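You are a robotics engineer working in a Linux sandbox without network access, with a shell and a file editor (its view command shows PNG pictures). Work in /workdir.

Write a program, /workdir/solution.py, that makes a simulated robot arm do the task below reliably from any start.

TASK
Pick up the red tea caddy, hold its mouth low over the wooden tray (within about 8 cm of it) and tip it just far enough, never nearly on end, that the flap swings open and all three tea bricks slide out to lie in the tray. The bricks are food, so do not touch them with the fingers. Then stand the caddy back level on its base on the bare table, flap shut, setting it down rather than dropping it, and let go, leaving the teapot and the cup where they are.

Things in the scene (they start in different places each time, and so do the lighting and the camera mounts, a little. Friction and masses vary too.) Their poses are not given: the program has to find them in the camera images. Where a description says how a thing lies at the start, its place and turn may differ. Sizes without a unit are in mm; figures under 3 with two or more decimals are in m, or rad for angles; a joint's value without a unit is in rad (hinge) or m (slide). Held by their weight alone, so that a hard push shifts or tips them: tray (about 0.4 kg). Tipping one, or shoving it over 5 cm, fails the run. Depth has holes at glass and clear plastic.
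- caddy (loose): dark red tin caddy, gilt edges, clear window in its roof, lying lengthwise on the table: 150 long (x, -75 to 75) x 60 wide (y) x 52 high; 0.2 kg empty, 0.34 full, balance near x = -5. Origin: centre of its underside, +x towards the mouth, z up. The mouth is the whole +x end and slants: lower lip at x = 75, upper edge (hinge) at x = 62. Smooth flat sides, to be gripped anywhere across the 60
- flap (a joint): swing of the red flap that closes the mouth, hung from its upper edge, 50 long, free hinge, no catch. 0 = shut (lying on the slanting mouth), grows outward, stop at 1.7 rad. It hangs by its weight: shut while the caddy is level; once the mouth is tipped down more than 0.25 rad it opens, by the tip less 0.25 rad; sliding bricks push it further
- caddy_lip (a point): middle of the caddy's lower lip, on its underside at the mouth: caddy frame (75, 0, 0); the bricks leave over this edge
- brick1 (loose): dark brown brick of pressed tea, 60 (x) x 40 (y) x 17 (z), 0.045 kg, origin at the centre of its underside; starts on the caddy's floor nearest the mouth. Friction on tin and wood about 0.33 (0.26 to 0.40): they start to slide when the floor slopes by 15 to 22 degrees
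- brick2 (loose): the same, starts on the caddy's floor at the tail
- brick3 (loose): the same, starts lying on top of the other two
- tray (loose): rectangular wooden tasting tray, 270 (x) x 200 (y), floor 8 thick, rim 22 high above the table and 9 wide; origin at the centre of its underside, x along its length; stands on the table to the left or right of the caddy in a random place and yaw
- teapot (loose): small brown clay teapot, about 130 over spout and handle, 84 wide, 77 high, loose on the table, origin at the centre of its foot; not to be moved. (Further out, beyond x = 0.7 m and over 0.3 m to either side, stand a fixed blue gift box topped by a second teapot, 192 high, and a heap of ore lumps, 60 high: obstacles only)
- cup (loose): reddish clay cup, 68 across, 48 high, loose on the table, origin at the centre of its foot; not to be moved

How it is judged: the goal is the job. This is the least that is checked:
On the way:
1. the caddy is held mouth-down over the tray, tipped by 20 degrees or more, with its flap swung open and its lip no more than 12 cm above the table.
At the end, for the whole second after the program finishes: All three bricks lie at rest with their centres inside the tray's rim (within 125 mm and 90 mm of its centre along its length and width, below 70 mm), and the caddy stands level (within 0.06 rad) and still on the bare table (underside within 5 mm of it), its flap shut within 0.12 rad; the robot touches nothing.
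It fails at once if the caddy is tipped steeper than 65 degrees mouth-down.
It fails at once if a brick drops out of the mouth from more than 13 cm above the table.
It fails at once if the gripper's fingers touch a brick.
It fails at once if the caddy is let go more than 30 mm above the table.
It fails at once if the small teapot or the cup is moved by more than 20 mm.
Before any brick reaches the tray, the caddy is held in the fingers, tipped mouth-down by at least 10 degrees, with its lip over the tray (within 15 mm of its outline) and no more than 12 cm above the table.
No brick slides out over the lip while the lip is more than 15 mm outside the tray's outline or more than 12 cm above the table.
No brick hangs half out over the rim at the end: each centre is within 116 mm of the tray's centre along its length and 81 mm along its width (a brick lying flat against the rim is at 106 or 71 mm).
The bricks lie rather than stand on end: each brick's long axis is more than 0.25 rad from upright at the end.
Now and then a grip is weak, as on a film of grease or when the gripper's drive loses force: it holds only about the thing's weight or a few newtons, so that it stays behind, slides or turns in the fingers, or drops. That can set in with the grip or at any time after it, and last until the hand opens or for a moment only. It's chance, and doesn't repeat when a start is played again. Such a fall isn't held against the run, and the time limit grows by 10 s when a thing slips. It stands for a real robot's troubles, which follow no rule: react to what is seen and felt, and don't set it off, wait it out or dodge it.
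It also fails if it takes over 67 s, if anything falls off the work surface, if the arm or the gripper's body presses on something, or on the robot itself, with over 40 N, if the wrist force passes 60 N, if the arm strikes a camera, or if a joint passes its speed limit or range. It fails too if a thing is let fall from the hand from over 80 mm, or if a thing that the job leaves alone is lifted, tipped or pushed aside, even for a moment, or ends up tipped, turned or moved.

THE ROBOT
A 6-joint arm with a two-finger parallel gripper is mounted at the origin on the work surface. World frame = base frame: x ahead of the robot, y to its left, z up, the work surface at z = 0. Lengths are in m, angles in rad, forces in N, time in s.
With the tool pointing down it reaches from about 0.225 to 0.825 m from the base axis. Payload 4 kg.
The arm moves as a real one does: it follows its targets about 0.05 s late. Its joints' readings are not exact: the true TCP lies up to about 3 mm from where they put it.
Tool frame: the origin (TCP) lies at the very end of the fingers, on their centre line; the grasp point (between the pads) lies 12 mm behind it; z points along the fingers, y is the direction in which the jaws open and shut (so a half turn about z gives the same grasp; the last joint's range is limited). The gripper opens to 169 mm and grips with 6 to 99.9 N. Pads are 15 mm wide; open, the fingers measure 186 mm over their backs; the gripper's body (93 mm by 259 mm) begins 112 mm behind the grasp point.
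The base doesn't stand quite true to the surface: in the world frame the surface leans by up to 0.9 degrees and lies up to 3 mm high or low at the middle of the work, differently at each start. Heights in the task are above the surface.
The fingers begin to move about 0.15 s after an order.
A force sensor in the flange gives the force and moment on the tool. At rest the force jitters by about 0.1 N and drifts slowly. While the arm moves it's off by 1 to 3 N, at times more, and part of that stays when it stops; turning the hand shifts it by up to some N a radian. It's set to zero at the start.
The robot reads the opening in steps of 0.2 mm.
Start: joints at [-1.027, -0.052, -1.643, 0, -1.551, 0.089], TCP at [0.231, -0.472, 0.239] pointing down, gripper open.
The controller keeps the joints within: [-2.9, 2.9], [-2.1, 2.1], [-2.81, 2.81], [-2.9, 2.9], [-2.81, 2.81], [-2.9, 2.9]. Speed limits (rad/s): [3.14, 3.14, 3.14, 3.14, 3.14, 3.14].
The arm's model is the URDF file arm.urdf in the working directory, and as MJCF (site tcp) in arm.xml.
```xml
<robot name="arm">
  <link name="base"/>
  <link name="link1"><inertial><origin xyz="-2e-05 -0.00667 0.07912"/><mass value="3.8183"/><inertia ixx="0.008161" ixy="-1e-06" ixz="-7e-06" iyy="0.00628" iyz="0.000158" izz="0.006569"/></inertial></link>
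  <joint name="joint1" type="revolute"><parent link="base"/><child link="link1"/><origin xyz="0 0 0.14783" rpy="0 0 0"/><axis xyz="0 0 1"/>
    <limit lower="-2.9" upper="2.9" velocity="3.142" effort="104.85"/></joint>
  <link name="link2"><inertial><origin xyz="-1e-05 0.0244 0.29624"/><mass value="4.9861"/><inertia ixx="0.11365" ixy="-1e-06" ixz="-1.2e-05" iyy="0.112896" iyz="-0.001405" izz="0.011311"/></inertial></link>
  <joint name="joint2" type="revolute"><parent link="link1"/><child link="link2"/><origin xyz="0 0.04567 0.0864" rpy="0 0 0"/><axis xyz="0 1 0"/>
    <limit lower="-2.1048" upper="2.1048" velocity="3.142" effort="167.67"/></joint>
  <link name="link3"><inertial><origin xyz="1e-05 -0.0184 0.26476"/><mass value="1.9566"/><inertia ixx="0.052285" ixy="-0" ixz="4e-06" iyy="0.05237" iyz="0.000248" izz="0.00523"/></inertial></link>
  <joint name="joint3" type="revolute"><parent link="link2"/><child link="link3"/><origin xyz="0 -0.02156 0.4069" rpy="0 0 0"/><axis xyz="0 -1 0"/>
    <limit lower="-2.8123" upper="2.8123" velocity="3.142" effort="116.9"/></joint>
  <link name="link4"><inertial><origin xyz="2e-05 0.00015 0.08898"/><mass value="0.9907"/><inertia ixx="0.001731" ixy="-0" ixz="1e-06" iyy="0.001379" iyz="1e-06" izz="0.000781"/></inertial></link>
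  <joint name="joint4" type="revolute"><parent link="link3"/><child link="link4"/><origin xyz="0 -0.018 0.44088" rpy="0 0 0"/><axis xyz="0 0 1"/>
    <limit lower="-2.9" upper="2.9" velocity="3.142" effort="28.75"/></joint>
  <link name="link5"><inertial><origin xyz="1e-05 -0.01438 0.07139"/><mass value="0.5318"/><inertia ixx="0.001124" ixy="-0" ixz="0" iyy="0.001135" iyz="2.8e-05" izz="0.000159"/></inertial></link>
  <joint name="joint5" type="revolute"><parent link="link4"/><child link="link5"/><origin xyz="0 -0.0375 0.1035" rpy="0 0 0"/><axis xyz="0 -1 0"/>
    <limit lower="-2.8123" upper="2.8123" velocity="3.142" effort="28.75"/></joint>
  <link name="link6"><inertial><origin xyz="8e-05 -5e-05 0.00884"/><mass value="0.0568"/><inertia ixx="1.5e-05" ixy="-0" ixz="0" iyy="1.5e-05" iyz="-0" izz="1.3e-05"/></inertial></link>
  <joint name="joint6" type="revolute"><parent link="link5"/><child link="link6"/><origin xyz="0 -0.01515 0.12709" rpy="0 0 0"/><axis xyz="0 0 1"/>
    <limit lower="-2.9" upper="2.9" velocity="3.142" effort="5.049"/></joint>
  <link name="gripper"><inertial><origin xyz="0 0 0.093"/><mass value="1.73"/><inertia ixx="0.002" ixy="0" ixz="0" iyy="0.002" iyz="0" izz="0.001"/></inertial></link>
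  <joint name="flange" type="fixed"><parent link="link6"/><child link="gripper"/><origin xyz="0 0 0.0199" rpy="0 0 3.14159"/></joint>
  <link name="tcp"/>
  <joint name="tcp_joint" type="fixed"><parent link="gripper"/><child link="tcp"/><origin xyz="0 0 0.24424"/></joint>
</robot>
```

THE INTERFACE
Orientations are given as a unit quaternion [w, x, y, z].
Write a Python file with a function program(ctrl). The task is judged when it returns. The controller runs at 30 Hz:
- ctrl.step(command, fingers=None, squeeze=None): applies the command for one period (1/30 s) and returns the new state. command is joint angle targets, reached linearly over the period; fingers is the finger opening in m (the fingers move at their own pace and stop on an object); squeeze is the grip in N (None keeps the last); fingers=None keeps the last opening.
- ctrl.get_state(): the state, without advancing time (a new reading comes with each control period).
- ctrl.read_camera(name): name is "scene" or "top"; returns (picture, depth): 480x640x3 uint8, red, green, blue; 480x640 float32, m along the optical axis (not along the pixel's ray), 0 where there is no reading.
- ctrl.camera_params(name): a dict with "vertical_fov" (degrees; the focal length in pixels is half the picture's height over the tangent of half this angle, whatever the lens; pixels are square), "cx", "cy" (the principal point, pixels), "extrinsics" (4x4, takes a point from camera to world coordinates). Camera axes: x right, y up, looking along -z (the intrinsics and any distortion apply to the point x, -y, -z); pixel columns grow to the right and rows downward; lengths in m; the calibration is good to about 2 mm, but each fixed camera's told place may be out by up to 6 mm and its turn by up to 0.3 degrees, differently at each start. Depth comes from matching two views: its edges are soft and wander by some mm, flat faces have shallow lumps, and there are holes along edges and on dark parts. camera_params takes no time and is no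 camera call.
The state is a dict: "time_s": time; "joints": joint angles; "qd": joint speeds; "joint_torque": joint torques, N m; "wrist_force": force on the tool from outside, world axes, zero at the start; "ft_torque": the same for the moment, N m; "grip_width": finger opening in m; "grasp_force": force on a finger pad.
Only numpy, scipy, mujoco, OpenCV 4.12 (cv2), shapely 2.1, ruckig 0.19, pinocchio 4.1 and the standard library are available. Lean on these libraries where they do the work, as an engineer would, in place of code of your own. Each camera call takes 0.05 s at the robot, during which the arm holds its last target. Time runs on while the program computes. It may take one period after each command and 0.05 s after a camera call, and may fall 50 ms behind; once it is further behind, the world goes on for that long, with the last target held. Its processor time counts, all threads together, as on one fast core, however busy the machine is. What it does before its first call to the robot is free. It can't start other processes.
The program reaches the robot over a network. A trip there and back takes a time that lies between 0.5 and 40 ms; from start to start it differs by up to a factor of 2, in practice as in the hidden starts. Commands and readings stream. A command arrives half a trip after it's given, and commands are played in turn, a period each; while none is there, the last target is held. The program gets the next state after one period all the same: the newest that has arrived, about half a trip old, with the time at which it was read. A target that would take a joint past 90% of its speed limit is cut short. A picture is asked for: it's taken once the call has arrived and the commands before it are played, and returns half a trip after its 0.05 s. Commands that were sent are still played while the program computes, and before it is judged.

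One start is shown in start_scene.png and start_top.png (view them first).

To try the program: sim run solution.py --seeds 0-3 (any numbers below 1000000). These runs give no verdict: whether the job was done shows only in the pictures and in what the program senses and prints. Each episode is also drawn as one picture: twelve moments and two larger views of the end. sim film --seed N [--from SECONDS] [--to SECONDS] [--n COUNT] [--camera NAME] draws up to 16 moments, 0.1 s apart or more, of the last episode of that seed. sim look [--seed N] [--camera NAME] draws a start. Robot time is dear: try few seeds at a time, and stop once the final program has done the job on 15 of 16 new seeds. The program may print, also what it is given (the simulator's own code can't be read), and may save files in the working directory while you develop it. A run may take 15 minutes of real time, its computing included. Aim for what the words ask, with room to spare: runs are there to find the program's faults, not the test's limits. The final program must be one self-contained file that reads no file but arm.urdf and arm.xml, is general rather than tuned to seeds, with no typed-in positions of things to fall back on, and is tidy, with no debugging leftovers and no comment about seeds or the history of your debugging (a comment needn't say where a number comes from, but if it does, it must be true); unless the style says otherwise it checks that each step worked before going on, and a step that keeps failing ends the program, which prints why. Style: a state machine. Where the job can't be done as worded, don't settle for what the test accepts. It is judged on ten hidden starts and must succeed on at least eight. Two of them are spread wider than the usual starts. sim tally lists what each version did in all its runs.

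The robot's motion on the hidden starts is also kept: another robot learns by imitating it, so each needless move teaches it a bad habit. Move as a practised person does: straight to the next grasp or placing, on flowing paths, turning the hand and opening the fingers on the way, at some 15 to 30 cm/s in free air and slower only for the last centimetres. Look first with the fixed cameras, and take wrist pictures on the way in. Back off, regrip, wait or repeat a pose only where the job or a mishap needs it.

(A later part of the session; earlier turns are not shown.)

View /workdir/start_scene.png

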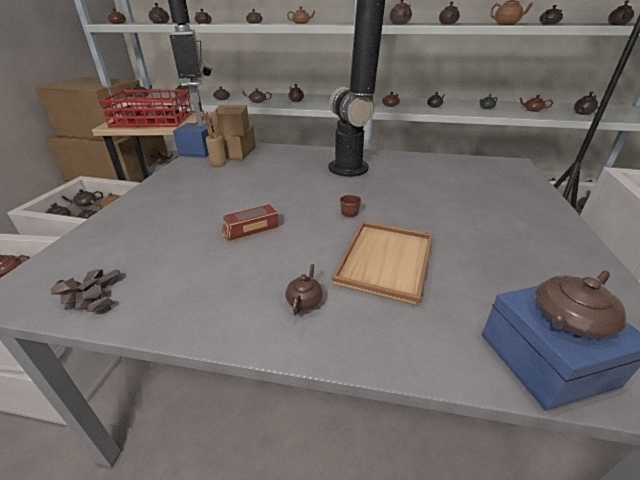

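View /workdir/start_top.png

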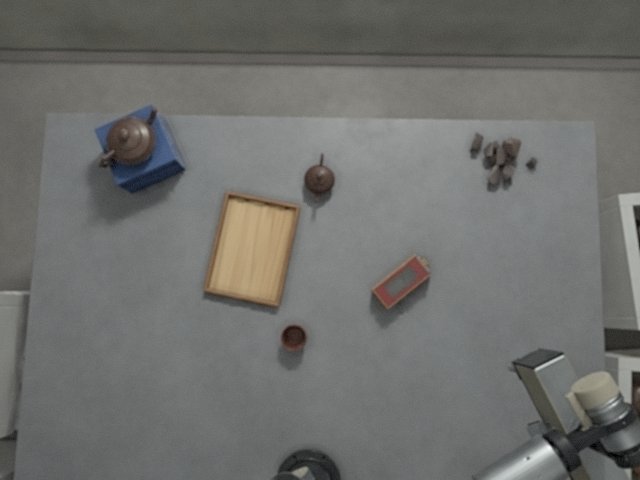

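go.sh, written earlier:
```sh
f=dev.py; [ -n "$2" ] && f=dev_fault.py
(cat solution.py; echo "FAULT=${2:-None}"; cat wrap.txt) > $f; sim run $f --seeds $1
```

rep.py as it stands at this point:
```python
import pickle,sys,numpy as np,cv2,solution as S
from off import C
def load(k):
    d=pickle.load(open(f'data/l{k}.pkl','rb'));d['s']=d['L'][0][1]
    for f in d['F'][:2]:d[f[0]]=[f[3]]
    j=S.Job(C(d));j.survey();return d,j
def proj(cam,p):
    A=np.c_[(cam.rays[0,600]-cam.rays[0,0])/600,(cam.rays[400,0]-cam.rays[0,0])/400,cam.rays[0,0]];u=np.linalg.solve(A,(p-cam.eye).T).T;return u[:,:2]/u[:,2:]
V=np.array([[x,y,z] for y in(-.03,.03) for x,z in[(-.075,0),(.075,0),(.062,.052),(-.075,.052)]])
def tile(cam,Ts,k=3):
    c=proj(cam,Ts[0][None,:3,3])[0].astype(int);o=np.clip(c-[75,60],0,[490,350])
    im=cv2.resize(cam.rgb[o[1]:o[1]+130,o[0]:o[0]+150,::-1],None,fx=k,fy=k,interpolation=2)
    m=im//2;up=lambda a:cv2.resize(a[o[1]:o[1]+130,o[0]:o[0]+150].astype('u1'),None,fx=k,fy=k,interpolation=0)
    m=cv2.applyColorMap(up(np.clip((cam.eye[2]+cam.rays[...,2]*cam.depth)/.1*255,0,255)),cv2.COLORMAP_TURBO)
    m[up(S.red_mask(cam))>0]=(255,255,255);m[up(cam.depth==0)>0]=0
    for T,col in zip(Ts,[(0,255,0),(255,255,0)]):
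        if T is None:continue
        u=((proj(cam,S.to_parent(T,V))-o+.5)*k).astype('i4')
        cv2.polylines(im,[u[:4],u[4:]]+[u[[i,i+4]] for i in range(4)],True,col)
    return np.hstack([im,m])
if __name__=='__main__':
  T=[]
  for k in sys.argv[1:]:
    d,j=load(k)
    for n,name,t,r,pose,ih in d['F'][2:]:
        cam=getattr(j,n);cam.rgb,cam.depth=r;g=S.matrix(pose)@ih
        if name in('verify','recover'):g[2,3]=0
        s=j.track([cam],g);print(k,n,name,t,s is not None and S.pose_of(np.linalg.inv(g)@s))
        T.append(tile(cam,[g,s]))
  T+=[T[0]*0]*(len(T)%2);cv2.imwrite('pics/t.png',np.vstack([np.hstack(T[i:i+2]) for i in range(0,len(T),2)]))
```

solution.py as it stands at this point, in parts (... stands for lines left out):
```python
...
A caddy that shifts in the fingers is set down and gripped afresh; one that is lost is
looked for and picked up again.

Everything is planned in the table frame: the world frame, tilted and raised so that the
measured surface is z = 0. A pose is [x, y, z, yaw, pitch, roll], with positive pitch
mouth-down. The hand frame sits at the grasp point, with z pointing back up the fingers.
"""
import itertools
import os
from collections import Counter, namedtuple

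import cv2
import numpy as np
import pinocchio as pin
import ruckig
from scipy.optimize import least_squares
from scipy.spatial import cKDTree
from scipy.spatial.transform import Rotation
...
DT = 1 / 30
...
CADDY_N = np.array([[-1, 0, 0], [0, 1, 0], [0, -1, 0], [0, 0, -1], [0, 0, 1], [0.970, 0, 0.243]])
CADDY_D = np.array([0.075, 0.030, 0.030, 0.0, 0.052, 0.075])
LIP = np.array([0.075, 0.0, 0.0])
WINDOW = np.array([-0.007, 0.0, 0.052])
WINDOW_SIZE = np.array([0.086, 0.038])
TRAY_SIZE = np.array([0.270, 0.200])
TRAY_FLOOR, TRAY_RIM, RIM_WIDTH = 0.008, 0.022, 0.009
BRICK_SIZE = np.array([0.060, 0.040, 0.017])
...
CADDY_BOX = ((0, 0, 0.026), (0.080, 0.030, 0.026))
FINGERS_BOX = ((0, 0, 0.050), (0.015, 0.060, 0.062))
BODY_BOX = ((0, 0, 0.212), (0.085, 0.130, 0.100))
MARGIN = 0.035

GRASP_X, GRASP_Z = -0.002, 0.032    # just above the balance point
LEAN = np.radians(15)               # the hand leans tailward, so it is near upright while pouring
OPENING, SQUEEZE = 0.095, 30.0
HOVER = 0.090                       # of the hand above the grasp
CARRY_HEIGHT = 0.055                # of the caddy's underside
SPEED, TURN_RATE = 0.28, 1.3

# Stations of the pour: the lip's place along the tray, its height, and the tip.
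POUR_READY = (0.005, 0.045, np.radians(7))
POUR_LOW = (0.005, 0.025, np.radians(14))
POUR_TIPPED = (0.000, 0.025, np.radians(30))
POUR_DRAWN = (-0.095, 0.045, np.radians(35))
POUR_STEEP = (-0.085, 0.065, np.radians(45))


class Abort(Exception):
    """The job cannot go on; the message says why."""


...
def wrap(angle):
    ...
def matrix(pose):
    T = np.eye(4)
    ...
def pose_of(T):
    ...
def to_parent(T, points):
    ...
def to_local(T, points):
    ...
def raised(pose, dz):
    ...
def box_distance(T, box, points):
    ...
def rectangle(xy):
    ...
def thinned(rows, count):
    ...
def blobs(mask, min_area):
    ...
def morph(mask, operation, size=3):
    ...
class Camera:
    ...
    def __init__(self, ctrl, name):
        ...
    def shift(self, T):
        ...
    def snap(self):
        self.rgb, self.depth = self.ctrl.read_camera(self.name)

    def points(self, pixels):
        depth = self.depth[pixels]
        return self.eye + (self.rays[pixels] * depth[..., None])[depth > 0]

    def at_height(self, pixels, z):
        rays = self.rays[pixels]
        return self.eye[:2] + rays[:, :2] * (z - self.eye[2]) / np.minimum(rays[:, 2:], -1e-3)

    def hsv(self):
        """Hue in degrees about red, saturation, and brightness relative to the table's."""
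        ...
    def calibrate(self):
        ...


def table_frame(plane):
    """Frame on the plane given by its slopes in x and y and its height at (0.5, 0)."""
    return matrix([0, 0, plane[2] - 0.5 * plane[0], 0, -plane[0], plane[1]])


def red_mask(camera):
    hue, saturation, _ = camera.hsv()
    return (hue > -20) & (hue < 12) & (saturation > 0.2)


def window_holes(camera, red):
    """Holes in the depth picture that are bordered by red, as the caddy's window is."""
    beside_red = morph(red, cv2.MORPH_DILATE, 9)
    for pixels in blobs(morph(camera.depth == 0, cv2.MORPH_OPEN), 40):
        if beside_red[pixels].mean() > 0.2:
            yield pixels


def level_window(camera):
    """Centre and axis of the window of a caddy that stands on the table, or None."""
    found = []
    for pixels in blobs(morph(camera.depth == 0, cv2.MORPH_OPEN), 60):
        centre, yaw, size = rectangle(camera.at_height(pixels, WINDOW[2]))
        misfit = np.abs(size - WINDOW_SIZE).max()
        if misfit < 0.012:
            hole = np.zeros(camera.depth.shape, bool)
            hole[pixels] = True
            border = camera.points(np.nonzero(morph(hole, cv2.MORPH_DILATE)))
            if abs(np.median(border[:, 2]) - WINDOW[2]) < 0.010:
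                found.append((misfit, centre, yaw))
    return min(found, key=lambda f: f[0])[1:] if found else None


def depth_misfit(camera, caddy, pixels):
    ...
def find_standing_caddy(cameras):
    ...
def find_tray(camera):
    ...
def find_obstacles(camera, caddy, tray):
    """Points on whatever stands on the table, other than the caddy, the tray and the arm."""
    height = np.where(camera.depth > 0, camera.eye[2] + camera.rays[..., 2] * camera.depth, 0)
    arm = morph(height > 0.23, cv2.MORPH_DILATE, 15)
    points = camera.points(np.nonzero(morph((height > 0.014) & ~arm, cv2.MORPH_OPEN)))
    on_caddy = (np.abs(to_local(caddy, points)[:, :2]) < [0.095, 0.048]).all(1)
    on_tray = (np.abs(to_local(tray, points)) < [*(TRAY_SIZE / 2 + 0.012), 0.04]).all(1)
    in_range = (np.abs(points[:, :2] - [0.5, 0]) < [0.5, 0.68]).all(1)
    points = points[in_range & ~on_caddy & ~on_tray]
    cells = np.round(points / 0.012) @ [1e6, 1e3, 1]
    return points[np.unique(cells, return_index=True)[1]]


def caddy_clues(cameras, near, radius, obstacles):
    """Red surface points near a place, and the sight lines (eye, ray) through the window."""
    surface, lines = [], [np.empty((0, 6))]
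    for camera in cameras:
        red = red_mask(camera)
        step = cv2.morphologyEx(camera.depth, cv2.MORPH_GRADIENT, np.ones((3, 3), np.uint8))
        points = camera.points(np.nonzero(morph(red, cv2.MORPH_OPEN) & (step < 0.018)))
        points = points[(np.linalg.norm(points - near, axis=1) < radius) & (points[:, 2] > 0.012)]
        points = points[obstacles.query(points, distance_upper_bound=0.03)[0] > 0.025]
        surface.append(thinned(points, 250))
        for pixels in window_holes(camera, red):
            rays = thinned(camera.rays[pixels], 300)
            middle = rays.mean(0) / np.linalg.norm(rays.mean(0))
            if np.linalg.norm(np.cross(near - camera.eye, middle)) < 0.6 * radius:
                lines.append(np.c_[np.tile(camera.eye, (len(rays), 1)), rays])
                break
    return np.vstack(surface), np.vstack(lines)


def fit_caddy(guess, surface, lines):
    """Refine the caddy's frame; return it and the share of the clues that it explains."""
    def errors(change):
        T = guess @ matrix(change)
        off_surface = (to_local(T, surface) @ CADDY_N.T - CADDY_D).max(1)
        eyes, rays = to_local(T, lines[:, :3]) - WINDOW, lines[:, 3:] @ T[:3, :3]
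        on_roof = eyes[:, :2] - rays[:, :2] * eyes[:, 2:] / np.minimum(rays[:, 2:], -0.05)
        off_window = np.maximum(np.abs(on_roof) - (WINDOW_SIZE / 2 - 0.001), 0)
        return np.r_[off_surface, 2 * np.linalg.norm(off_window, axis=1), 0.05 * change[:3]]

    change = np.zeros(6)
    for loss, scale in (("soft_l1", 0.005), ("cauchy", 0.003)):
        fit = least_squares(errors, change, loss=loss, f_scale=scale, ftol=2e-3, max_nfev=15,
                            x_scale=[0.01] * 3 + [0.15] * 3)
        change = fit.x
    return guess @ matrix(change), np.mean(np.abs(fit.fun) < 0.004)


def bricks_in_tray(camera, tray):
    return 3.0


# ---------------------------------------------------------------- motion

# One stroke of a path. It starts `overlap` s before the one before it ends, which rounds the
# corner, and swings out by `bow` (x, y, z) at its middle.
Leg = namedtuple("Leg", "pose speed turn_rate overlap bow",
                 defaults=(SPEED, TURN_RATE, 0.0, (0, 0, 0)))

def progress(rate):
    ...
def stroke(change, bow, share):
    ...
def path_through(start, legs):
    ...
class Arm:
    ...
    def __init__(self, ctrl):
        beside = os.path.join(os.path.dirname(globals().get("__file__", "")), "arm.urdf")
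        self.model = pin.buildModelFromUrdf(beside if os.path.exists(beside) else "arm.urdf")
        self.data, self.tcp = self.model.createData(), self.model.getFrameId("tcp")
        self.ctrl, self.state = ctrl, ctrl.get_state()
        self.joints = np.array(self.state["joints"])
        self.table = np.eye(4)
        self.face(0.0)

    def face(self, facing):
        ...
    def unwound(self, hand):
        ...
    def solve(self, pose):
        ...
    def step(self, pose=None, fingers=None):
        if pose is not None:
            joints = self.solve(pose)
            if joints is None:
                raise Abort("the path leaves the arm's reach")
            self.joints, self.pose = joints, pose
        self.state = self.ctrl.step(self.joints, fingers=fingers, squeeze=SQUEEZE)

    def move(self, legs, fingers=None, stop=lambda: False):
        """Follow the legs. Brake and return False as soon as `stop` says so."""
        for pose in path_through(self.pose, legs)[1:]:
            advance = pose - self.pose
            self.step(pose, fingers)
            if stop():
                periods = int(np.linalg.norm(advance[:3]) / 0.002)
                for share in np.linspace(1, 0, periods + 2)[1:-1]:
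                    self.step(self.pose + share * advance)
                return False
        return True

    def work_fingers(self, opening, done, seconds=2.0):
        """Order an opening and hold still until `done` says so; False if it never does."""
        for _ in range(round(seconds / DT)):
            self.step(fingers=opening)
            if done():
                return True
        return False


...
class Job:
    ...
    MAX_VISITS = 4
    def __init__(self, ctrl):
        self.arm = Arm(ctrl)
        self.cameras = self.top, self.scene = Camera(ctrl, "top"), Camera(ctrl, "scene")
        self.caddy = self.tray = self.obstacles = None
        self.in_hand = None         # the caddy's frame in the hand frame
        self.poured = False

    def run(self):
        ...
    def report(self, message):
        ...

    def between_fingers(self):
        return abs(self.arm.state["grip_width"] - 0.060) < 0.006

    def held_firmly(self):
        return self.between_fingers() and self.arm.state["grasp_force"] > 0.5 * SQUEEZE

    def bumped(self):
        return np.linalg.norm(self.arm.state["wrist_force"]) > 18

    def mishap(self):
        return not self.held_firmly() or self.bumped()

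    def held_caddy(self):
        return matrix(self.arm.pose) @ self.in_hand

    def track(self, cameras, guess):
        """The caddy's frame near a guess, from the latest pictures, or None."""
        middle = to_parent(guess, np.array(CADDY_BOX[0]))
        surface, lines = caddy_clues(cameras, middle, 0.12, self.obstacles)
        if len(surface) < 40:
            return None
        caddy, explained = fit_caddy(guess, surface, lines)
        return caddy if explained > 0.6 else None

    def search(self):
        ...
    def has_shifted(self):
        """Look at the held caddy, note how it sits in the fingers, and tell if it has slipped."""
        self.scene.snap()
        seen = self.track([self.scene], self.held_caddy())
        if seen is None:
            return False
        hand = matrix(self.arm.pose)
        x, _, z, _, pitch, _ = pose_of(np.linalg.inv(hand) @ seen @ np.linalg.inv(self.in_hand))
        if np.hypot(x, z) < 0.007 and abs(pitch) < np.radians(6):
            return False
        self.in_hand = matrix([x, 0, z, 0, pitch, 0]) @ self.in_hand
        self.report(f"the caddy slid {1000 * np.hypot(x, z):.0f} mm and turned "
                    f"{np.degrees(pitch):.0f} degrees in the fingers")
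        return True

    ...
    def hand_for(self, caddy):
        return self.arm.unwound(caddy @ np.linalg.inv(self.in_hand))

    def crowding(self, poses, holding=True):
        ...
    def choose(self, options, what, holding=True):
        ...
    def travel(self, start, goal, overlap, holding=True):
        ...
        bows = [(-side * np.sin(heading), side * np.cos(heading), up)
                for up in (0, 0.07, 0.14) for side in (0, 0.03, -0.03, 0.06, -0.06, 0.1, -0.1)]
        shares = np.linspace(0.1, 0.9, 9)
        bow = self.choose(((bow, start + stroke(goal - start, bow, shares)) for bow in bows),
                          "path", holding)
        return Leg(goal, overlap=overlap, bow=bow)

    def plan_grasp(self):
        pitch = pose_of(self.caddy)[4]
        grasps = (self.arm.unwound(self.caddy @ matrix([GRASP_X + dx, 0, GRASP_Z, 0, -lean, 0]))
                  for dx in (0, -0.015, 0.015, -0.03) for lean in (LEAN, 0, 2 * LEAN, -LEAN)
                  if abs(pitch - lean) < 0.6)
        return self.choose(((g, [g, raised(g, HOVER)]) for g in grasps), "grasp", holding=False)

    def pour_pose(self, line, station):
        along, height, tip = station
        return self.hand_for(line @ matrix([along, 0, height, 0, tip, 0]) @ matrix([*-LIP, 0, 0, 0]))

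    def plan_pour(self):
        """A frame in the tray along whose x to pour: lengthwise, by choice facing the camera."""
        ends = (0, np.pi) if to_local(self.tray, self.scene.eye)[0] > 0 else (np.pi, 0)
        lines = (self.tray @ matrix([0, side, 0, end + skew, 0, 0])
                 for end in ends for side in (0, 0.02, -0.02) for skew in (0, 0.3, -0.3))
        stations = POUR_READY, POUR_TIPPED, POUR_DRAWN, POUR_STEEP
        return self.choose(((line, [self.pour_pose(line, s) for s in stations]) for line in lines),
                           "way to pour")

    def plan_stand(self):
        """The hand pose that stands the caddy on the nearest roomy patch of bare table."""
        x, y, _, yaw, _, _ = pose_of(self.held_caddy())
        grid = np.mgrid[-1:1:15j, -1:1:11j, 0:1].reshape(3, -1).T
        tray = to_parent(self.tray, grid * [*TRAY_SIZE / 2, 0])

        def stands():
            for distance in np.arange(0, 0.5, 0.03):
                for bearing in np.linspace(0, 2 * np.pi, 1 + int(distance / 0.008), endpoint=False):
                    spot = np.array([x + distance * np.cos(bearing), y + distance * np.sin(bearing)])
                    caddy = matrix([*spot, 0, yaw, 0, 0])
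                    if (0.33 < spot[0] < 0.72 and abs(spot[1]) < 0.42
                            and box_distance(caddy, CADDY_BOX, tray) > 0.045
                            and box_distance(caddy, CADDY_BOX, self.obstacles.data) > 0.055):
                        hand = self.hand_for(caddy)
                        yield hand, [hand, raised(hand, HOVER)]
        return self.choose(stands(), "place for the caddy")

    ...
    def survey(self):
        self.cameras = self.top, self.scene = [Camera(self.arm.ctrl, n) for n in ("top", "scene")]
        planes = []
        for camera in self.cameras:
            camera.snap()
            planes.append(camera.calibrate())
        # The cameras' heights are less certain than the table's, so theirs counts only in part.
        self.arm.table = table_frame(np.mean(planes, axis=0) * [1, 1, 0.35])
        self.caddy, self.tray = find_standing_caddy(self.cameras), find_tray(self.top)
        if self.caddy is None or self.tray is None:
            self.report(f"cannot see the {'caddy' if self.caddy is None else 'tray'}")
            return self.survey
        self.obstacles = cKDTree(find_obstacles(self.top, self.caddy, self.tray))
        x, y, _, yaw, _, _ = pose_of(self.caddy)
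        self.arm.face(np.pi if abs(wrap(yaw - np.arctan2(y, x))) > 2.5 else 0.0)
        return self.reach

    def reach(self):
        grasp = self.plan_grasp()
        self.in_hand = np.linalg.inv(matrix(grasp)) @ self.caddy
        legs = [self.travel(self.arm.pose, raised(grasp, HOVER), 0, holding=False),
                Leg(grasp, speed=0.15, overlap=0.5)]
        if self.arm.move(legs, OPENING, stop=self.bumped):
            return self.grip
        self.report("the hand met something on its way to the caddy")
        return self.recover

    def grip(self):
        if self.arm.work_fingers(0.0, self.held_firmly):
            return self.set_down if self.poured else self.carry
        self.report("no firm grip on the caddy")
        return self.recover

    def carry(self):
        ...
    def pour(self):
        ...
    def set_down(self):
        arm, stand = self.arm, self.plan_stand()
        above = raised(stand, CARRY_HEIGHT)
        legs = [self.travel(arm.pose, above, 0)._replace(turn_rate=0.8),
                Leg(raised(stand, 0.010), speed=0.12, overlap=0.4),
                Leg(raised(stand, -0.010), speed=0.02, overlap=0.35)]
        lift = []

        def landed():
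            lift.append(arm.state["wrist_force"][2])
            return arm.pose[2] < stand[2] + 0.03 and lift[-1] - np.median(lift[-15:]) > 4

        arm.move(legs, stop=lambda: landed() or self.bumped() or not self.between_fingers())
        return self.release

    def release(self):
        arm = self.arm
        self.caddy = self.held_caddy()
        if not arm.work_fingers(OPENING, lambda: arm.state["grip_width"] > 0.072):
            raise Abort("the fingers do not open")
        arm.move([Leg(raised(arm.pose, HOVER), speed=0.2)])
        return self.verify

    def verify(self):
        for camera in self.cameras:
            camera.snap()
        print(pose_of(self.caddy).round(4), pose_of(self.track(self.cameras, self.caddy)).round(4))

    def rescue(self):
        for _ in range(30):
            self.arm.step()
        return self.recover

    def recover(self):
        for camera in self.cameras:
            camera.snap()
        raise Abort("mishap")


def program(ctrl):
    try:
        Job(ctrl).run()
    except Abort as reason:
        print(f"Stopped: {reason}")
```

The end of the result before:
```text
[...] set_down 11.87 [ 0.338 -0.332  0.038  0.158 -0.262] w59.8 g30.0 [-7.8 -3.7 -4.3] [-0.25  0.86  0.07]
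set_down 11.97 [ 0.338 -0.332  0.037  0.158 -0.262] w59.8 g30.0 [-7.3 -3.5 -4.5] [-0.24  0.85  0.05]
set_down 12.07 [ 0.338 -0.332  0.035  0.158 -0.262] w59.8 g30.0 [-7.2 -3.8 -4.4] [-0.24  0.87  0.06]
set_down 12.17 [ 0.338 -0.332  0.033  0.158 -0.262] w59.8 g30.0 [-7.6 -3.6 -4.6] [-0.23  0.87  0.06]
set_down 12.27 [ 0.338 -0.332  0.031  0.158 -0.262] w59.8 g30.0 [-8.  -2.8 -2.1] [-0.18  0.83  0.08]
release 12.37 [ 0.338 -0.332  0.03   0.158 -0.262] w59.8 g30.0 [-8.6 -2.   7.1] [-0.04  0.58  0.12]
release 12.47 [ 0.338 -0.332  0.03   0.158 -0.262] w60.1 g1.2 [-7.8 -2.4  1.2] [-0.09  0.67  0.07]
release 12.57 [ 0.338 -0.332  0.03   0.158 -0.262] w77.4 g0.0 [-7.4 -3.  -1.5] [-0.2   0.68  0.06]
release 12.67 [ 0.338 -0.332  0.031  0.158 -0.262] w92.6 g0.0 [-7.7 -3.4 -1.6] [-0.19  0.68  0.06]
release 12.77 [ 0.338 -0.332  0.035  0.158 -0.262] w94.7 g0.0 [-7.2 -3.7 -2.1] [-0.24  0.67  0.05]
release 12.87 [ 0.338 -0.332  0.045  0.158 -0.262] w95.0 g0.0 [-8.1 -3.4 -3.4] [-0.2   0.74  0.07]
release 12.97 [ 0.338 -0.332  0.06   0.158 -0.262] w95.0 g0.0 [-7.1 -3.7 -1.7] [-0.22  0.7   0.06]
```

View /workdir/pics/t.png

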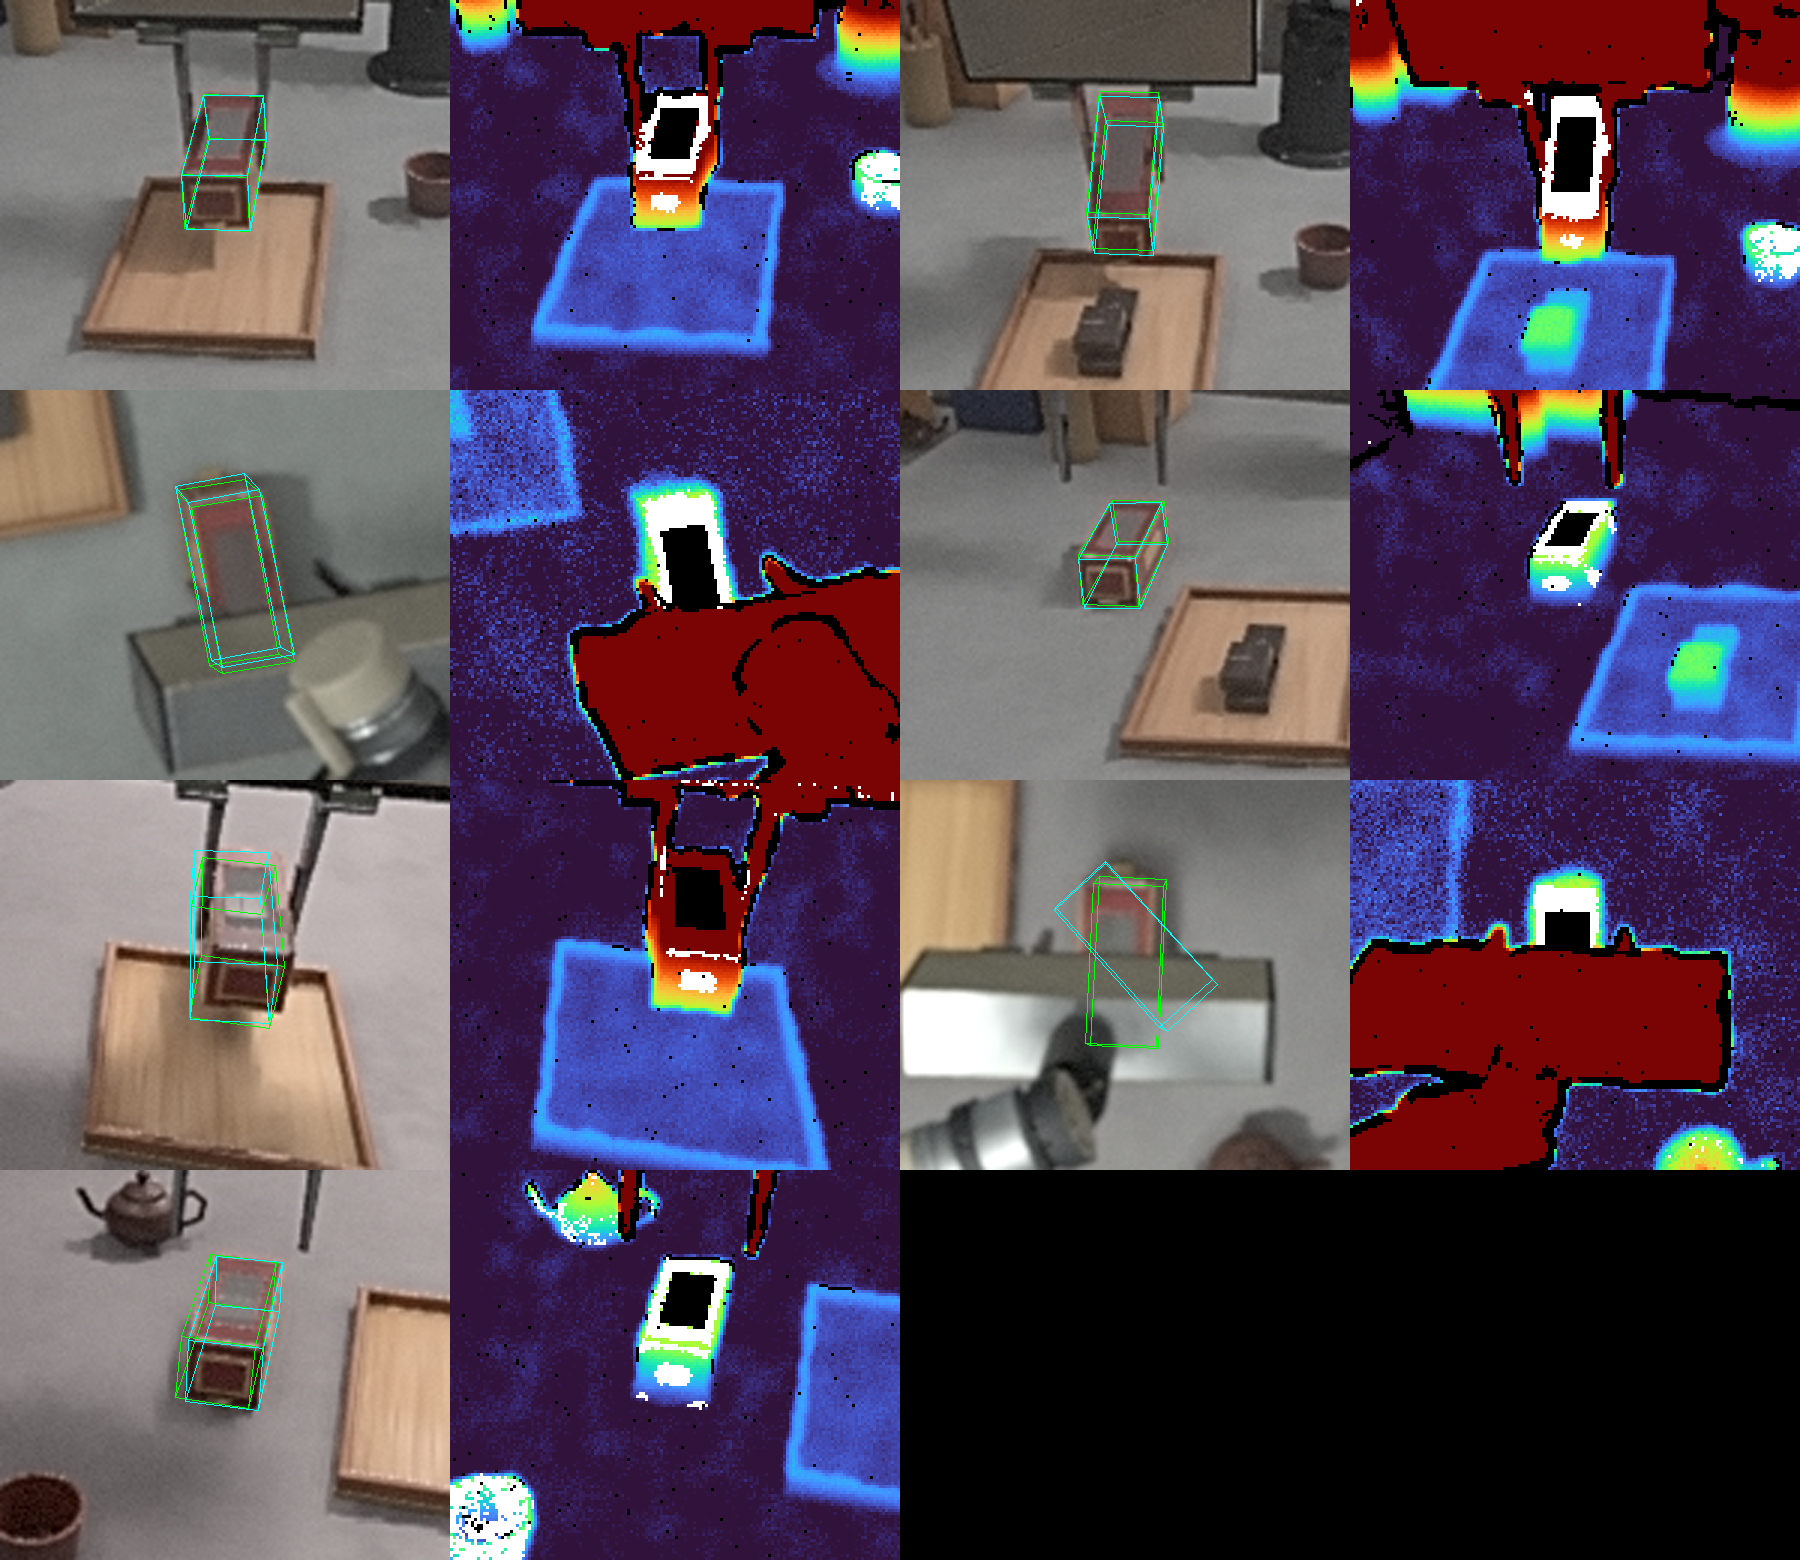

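```bash
cd /workdir; cat > ed.py <<'E'
s=open('solution.py').read()
def cut(a,b,new):
    global s
    i=s.index(a);j=s.index(b,i);s=s[:i]+new+s[j:]
def rep(a,b):
    global s
    assert s.count(a)==1,a;s=s.replace(a,b)
E
cat ed.py - > e1.py <<'E'
cut('def red_mask','def level_window','')
rep('''    def at_height(''','''    def sound_points(self):
        """The points seen low over the table, less those smeared across depth edges."""
        kernel = np.ones((3, 3), np.uint8)
        step = cv2.dilate(self.depth, kernel) - cv2.erode(np.where(self.depth, self.depth, 9), kernel)
        height = self.heights()
        return self.points(np.nonzero((step < 0.022) & (height > 0.003) & (height < 0.25)))

    def heights(self):
        return np.where(self.depth > 0, self.eye[2] + self.rays[..., 2] * self.depth, 0)

    def holes(self):
        return blobs(morph(self.depth == 0, cv2.MORPH_OPEN), 60)

    def at_height(''')
rep('''        height = self.heights()
        return self.points(np.nonzero((step < 0.022) & (height > 0.003) & (height < 0.25)))''','''        sound = step < 0.022
        for axis in range(3):
            sound &= np.abs(self.rays[..., axis] * self.depth - float(place[axis] - self.eye[axis])) < reach
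        return self.points(np.nonzero(sound))''')
rep('''sound_points(self):
        """The points seen low over the table,''','''sound_points(self, place, reach):
        """The points seen about a place,''')
rep("for pixels in blobs(morph(camera.depth == 0, cv2.MORPH_OPEN), 60):","for pixels in camera.holes():")
cut("        if misfit < 0.012:","    return min(found",'''        if misfit < 0.012 and abs(np.median(camera.border(pixels)[:, 2]) - WINDOW[2]) < 0.010:
            found.append((misfit, centre, yaw))
''')
rep('''    def at_height(''','''    def border(self, hole):
        mask = np.zeros(self.depth.shape, bool)
        mask[hole] = True
        return self.points(np.nonzero(morph(mask, cv2.MORPH_DILATE, 5)))

    def at_height(''')
rep("np.where(camera.depth > 0, camera.eye[2] + camera.rays[..., 2] * camera.depth, 0)","camera.heights()")
cut('def caddy_clues','def fit_caddy','''def off_caddy(caddy, points):
    """How far the points lie outside the caddy's faces (negative inside)."""
    return (to_local(caddy, points) @ CADDY_N.T - CADDY_D).max(1)


def tilted_window(camera, guess, radius):
    """The window near a guess, at any tilt: (size misfit, caddy frame, sight lines), or None."""
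    expected, found = to_parent(guess, WINDOW), []
    for hole in camera.holes():
        rays = thinned(camera.rays[hole], 400)
        sight = rays.mean(0) / np.linalg.norm(rays.mean(0))
        if np.linalg.norm(np.cross(expected - camera.eye, sight)) > radius:
            continue
        roof = camera.border(hole)
        roof = roof[np.linalg.norm(roof - np.median(roof, axis=0), axis=1) < 0.08]
        if len(roof) < 40 or np.linalg.norm(roof.mean(0) - expected) > radius:
            continue
        for _ in range(3):
            middle = roof.mean(0)
            axes = np.linalg.svd(roof - middle, full_matrices=False)[2]
            off_plane = np.abs((roof - middle) @ axes[2])
            roof = roof[off_plane <= np.quantile(off_plane, 0.88)]
        up = axes[2] * np.sign(axes[2] @ -sight)
        pane = camera.eye + rays * ((middle - camera.eye) @ up / (rays @ up))[:, None]
        centre, angle, size = rectangle((pane - middle) @ axes[:2].T)
        ahead = np.cos(angle) * axes[0] + np.sin(angle) * axes[1]
        ahead *= np.sign(ahead @ guess[:3, 0])
        caddy = np.eye(4)
        caddy[:3, :3] = np.c_[ahead, np.cross(up, ahead), up]
        caddy[:3, 3] = middle + centre @ axes[:2] - caddy[:3, :3] @ WINDOW
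        misfit = np.abs(size - WINDOW_SIZE).max()
        if misfit < 0.016:
            found.append((misfit, caddy, np.c_[np.tile(camera.eye, (len(rays), 1)), rays]))
    return min(found, key=lambda f: f[0], default=None)


''')
rep('''(to_local(T, surface) @ CADDY_N.T - CADDY_D).max(1)''','off_caddy(T, surface)')
rep('''"""Refine the caddy's frame; return it and the share of the clues that it explains."""''','''"""Refine the caddy's frame on surface points and sight lines (eye, ray) through the window."""''')
cut('    change = np.zeros(6)','# ---------------------------------------------------------------- motion','''    fit = least_squares(errors, np.zeros(6), loss="cauchy", f_scale=0.003, ftol=1e-3, max_nfev=20,
                        x_scale=[0.01] * 3 + [0.15] * 3)
    return guess @ matrix(fit.x)


def track_caddy(cameras, guess, radius):
    """The frame of a caddy that is near a guess and points roughly its way, or None."""
    windows = [w for camera in cameras if (w := tilted_window(camera, guess, radius))]
    if not windows:
        return None
    rough = min(windows, key=lambda w: w[0])[1]
    points = np.vstack([camera.sound_points(rough[:3, 3], 0.11) for camera in cameras])
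    points = points[(off_caddy(rough, points) < 0.008) & (to_local(rough, points)[:, 2] > 0.02)]
    return fit_caddy(rough, thinned(points, 500), np.vstack([w[2] for w in windows]))


def tray_contents(cameras, tray, caddy):
    """The volume of what lies in the tray, in bricks, and points on top of it."""
    points = np.vstack([camera.sound_points(tray[:3, 3], 0.17) for camera in cameras])
    points = to_local(tray, points[off_caddy(caddy, points) > 0.015])
    inside = TRAY_SIZE / 2 - RIM_WIDTH - 0.005
    points = points[(np.abs(points) < [*inside, 0.075]).all(1)]
    if len(points) < 200:
        return 0.0, np.empty((0, 3))
    cell = 0.004
    grid = np.mgrid[-inside[0]:inside[0]:cell, -inside[1]:inside[1]:cell].reshape(2, -1).T
    heights = np.median(points[cKDTree(points[:, :2]).query(grid, 3)[1], 2], axis=1)
    filled = heights > TRAY_FLOOR + BRICK_SIZE[2] / 2
    volume = (heights[filled] - TRAY_FLOOR).sum() * cell ** 2
    return volume / BRICK_SIZE.prod(), to_parent(tray, np.c_[grid, heights][filled])


''')
rep("CARRY_HEIGHT = 0.055","CARRY_HEIGHT = 0.060")
rep("(-0.095, 0.045,","(-0.090, 0.052,")
rep("(-0.085, 0.065,","(-0.090, 0.070,")
rep("Counter, namedtuple","Counter, deque, namedtuple")
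rep("import itertools\n","")
rep('''        self.table = np.eye(4)
''','''        self.forces = deque([self.state["wrist_force"]], maxlen=20)
        self.table = np.eye(4)
''')
rep('''squeeze=SQUEEZE)
''','''squeeze=SQUEEZE)
        self.forces.append(self.state["wrist_force"])

    def push(self):
        """The force that has just come onto the tool, free of the sensor's wandering offset."""
        return self.forces[-1] - np.median(self.forces, axis=0)
''')
cut('        self.cameras = self.top, self.scene = Camera','    def run','''        self.cameras = self.scene = self.caddy = self.tray = self.obstacles = None
        self.in_hand = None             # the caddy's frame in the hand frame
        self.line = None                # the frame in the tray along which to pour
        self.bricks = 0.0               # how many are seen in the tray
        self.pile = np.empty((0, 3))    # points on them
        self.emptied = False

''')
rep('np.linalg.norm(self.arm.state["wrist_force"]) > 18','np.linalg.norm(self.arm.push()) > 14')
rep('''    def mishap(self):
        return not self.held_firmly() or self.bumped()''','''    def mishap(self):
        return self.bumped() or not self.between_fingers()''')
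cut('    def track(self','        hand = matrix(self.arm.pose)\n        x, _','''    def look(self):
        for camera in self.cameras:
            camera.snap()

    def all_in_tray(self, caddy):
        self.bricks, self.pile = tray_contents(self.cameras, self.tray, caddy)
        return self.bricks > 2.6

    def has_shifted(self, cameras):
        """Whether the pictures show that the caddy has moved in the fingers; notes how it sits."""
        seen = track_caddy(cameras, self.held_caddy(), 0.08)
        if seen is None:
            self.report("the held caddy's window is out of sight")
            return False
''')
rep("np.hypot(x, z) < 0.007 and abs(pitch) < np.radians(6)","abs(x) < 0.018 and abs(z) < 0.009 and abs(pitch) < np.radians(6)")
cut('    def plan_grasp','    def plan_pour','''    def plan_grasp(self):
        """The hand pose across the caddy, at its balance point unless something is in the way."""
        pitch = pose_of(self.caddy)[4]
        grasps = [self.caddy @ matrix([GRASP_X + dx, 0, GRASP_Z + dz, 0, -lean, 0])
                  for dx in (0, -0.015, 0.015, -0.035) for dz in (0, 0.012)
                  for lean in (LEAN, 0, 2 * LEAN, -LEAN) if abs(pitch - lean) < 0.6]
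        grasps.sort(key=lambda grasp: box_distance(grasp, FINGERS_BOX, self.pile) < 0.008)
        poses = map(self.arm.unwound, grasps)
        return self.choose(((p, [p, raised(p, HOVER)]) for p in poses), "grasp", holding=False)

    def levelled(self, height):
        """The hand pose that holds the caddy level at a height, over where it is now."""
        x, y, _, yaw, _, _ = pose_of(self.held_caddy())
        return self.hand_for(matrix([x, y, height, yaw, 0, 0]))

    def pour_pose(self, line, station):
        along, height, tip = station
        if self.bricks > 0.5:   # keep behind and above the bricks of an interrupted pour
            along, height = min(along, -0.06), max(height, min(self.pile[:, 2].max() + 0.012, 0.07))
        return self.hand_for(line @ matrix([along, 0, height, 0, tip, 0]) @ matrix([*-LIP, 0, 0, 0]))

''')
rep('''        return self.arm.unwound(caddy @ np.linalg.inv(self.in_hand))''','''        """The hand pose that puts the caddy in a frame, short of leaning onto the table."""
        pose = self.arm.unwound(caddy @ np.linalg.inv(self.in_hand))
        pose[4] = np.clip(pose[4], -0.85, 0.85)
        return pose''')
rep("self.cameras = self.top, self.scene = [","self.cameras = top, self.scene = [")
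s=s.replace("self.top","top")
cut('''        return self.recover

    def grip''','def program','''        return self.release

    def grip(self):
        arm = self.arm
        if arm.work_fingers(0.0, self.held_firmly):
            return self.set_down if self.emptied else self.carry
        self.report("no firm grip on the caddy")
        if self.between_fingers() and arm.work_fingers(OPENING, self.let_go):
            return self.grip
        return self.release

    def carry(self):
        self.line = self.plan_pour()
        lifted, ready = self.levelled(CARRY_HEIGHT), self.pour_pose(self.line, POUR_READY)
        legs = [Leg(lifted, speed=0.18), self.travel(lifted, ready, 0.4)]
        if not self.arm.move(legs, stop=lambda: self.mishap() or not self.held_firmly()):
            return self.check_hold
        self.scene.snap()
        return self.set_down if self.has_shifted([self.scene]) else self.pour

    def pour(self):
        """Tip with the lip just over the tray's floor and draw back, laying the bricks out."""
        low, tipped, drawn, steep = (self.pour_pose(self.line, station) for station in
                                     (POUR_LOW, POUR_TIPPED, POUR_DRAWN, POUR_STEEP))
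        lay_out = [Leg(low, 0.06, 0.3), Leg(tipped, 0.06, 0.3, 0.45), Leg(drawn, 0.08, 0.3, 0.5)]
        for legs in (lay_out, [Leg(steep, 0.06, 0.3)]):
            if not self.arm.move(legs, stop=self.mishap):
                return self.check_hold
            self.look()
            shifted = self.has_shifted(self.cameras)
            self.emptied = self.all_in_tray(self.held_caddy())
            self.report(f"{self.bricks:.1f} bricks' worth seen in the tray")
            if self.emptied or shifted:
                return self.set_down
        self.emptied = True     # no brick stays in a caddy tipped this far
        return self.set_down

    def check_hold(self):
        """After a knock or a failing grip: go on, put the caddy down, or look for it."""
        if not self.between_fingers():
            self.report("the caddy has slipped from the fingers")
            return self.release
        self.report("the caddy met something" if self.held_firmly() else "the grip has weakened")
        self.look()
        shifted = self.has_shifted(self.cameras)
        self.emptied |= self.all_in_tray(self.held_caddy())
        return self.set_down if shifted or self.emptied or not self.held_firmly() else self.carry

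    def set_down(self):
        arm, stand = self.arm, self.plan_stand()
        above = raised(stand, CARRY_HEIGHT)
        if np.linalg.norm(stand[:2] - arm.pose[:2]) < 0.025:
            legs = [Leg(raised(stand, max(arm.pose[2] - stand[2], 0.008)))]
        elif self.emptied and to_parent(self.held_caddy(), np.array([LIP, -LIP]))[:, 2].min() > 0.045:
            legs = [self.travel(arm.pose, above, 0)]
        else:
            lifted = self.levelled(CARRY_HEIGHT)
            legs = [Leg(lifted, speed=0.18), self.travel(lifted, above, 0.25)]
        legs += [Leg(raised(stand, 0.008), speed=0.12, overlap=0.4),
                 Leg(raised(stand, -0.010), speed=0.02, overlap=0.4)]

        def landed():
            return arm.pose[2] < stand[2] + 0.03 and arm.push()[2] > 4

        arm.move(legs, stop=lambda: landed() or self.mishap())
        down = self.between_fingers() and arm.pose[2] < stand[2] + 0.008
        return self.release if down else self.check_hold

    def release(self):
        self.caddy = self.held_caddy()
        if not self.arm.work_fingers(OPENING, self.let_go):
            raise Abort("the fingers do not open")
        self.arm.move([Leg(raised(self.arm.pose, HOVER), speed=0.2)])
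        return self.verify

    def verify(self):
        """With the hand empty, see how things lie and what is left to do."""
        self.look()
        caddy = track_caddy(self.cameras, self.caddy, 0.3)
        if caddy is None:
            self.report("cannot see the caddy's roof")
            return self.clear_view
        self.caddy, tray = caddy, find_tray(self.cameras[0])
        if tray is not None:
            self.tray = tray
        delivered = self.all_in_tray(caddy)
        self.emptied |= delivered
        standing = (caddy[2, 2] > np.cos(0.07) and caddy[2, 3] < 0.005
                    and box_distance(caddy, CADDY_BOX, self.tray_points()) > 0)
        if not (standing and self.emptied):
            return self.reach
        if not delivered:
            raise Abort("the caddy is emptied and standing, but not all bricks are seen in the tray")
        self.report("done: the bricks lie in the tray and the caddy stands on the table")
        return None

    def clear_view(self):
        """Draw the hand up and towards the base, out of the cameras' way."""
        x, y, z, yaw, _, _ = self.arm.pose
        if z > 0.29:
            raise Abort("the caddy is not to be seen with its roof up")
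        inward = 0.3 / np.hypot(x, y)
        self.arm.move([Leg(np.array([x * inward, y * inward, 0.3, yaw, 0, 0]))])
        return self.verify


''')
rep('''    def bumped(self):''','''    def let_go(self):
        return self.arm.state["grip_width"] > 0.072

    def bumped(self):''')
rep("done, seconds=2.0","done, seconds=1.0")
rep('''        grid = np.mgrid[-1:1:15j, -1:1:11j, 0:1].reshape(3, -1).T
        tray = to_parent(self.tray, grid * [*TRAY_SIZE / 2, 0])
''','''        tray = self.tray_points()
''')
rep('''    def plan_stand''','''    def tray_points(self):
        grid = np.mgrid[-1:1:15j, -1:1:11j, 1:2].reshape(3, -1).T
        return to_parent(self.tray, grid * [*TRAY_SIZE / 2, TRAY_RIM])

    def plan_stand''')
open('solution.py','w').write(s)
E
python e1.py
sed -i 's/cam=getattr(j,n);/cam=j.cameras[n=="scene"];/; s/s=j.track(\[cam\],g);/s=S.track_caddy([cam],g,.3 if name=="verify" else .08);/; s/@s))$/@s),name!="carry" and n=="scene" and [round(S.tray_contents(c,j.tray,g if s is None else s)[0],2) for c in(j.cameras,j.cameras[:1],j.cameras[1:])])/; s/        T.append(tile/        if n=="scene":T.append(tile/' rep.py; python rep.py 44213 44275; sh go.sh 1-4
```

```text
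44213 scene carry 6.65 [ 0.003  0.002  0.002  0.006 -0.016  0.026] False
seed 1: ran (14.66 s)
  peaks (forces smoothed over 0.04 s; joint_speed as a share of its limit): {'wrist_N': 5.83, 'joint_speed': 0.44}
  printed:
    [survey 0.0] [reach 0.0] [grip 3.1] [carry 3.5] [pour 6.5]   9.6 s: 3.5 bricks' worth seen in the tray
    [set_down 9.6] [release 12.0] [verify 13.2]  13.2 s: done: the bricks lie in the tray and the caddy stands on the table
    log 44275
seed 2: ran (15.01 s)
  peaks (forces smoothed over 0.04 s; joint_speed as a share of its limit): {'wrist_N': 8.72, 'joint_speed': 0.33}
  printed:
    [survey 0.0] [reach 0.0] [grip 4.2] [carry 4.5] [pour 7.1]  10.2 s: the held caddy's window is out of sight
     10.2 s: 4.8 bricks' worth seen in the tray
    [set_down 10.2] [release 12.4] [verify 13.6]  13.6 s: done: the bricks lie in the tray and the caddy stands on the table
    log 43173
seed 3: ran (13.77 s)
  peaks (forces smoothed over 0.04 s; joint_speed as a share of its limit): {'wrist_N': 6.42, 'joint_speed': 0.49}
  printed:
    [survey 0.0] [reach 0.0] [grip 3.0] [carry 3.3] [pour 6.1]   9.2 s: 3.2 bricks' worth seen in the tray
    [set_down 9.2] [release 11.1] [verify 12.3]  12.3 s: done: the bricks lie in the tray and the caddy stands on the table
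    log 42649
seed 4: ran (14.78 s)
  peaks (forces smoothed over 0.04 s; joint_speed as a share of its limit): {'wrist_N': 8.51, 'joint_speed': 0.51}
  printed:
    [survey 0.0] [reach 0.0] [grip 4.1] [carry 4.5] [pour 6.7]   9.8 s: 5.1 bricks' worth seen in the tray
    [set_down 9.8] [release 12.1] [verify 13.3]  13.3 s: done: the bricks lie in the tray and the caddy stands on the table
    log 43847
seed 1 drawn, picture: /workdir/pics/film_14_1.png
seed 2 drawn, picture: /workdir/pics/film_14_2.png
seed 3 drawn, picture: /workdir/pics/film_14_3.png
seed 4 drawn, picture: /workdir/pics/film_14_4.png
4 run
Traceback (most recent call last):
  File "/workdir/rep.py", line 29, in <module>
    if n=="scene":T.append(tile(cam,[g,s]))
                           ~~~~^^^^^^^^^^^
  File "/workdir/rep.py", line 15, in tile
    m[up(S.red_mask(cam))>0]=(255,255,255);m[up(cam.depth==0)>0]=0
         ^^^^^^^^^^
AttributeError: module 'solution' has no attribute 'red_mask'
```

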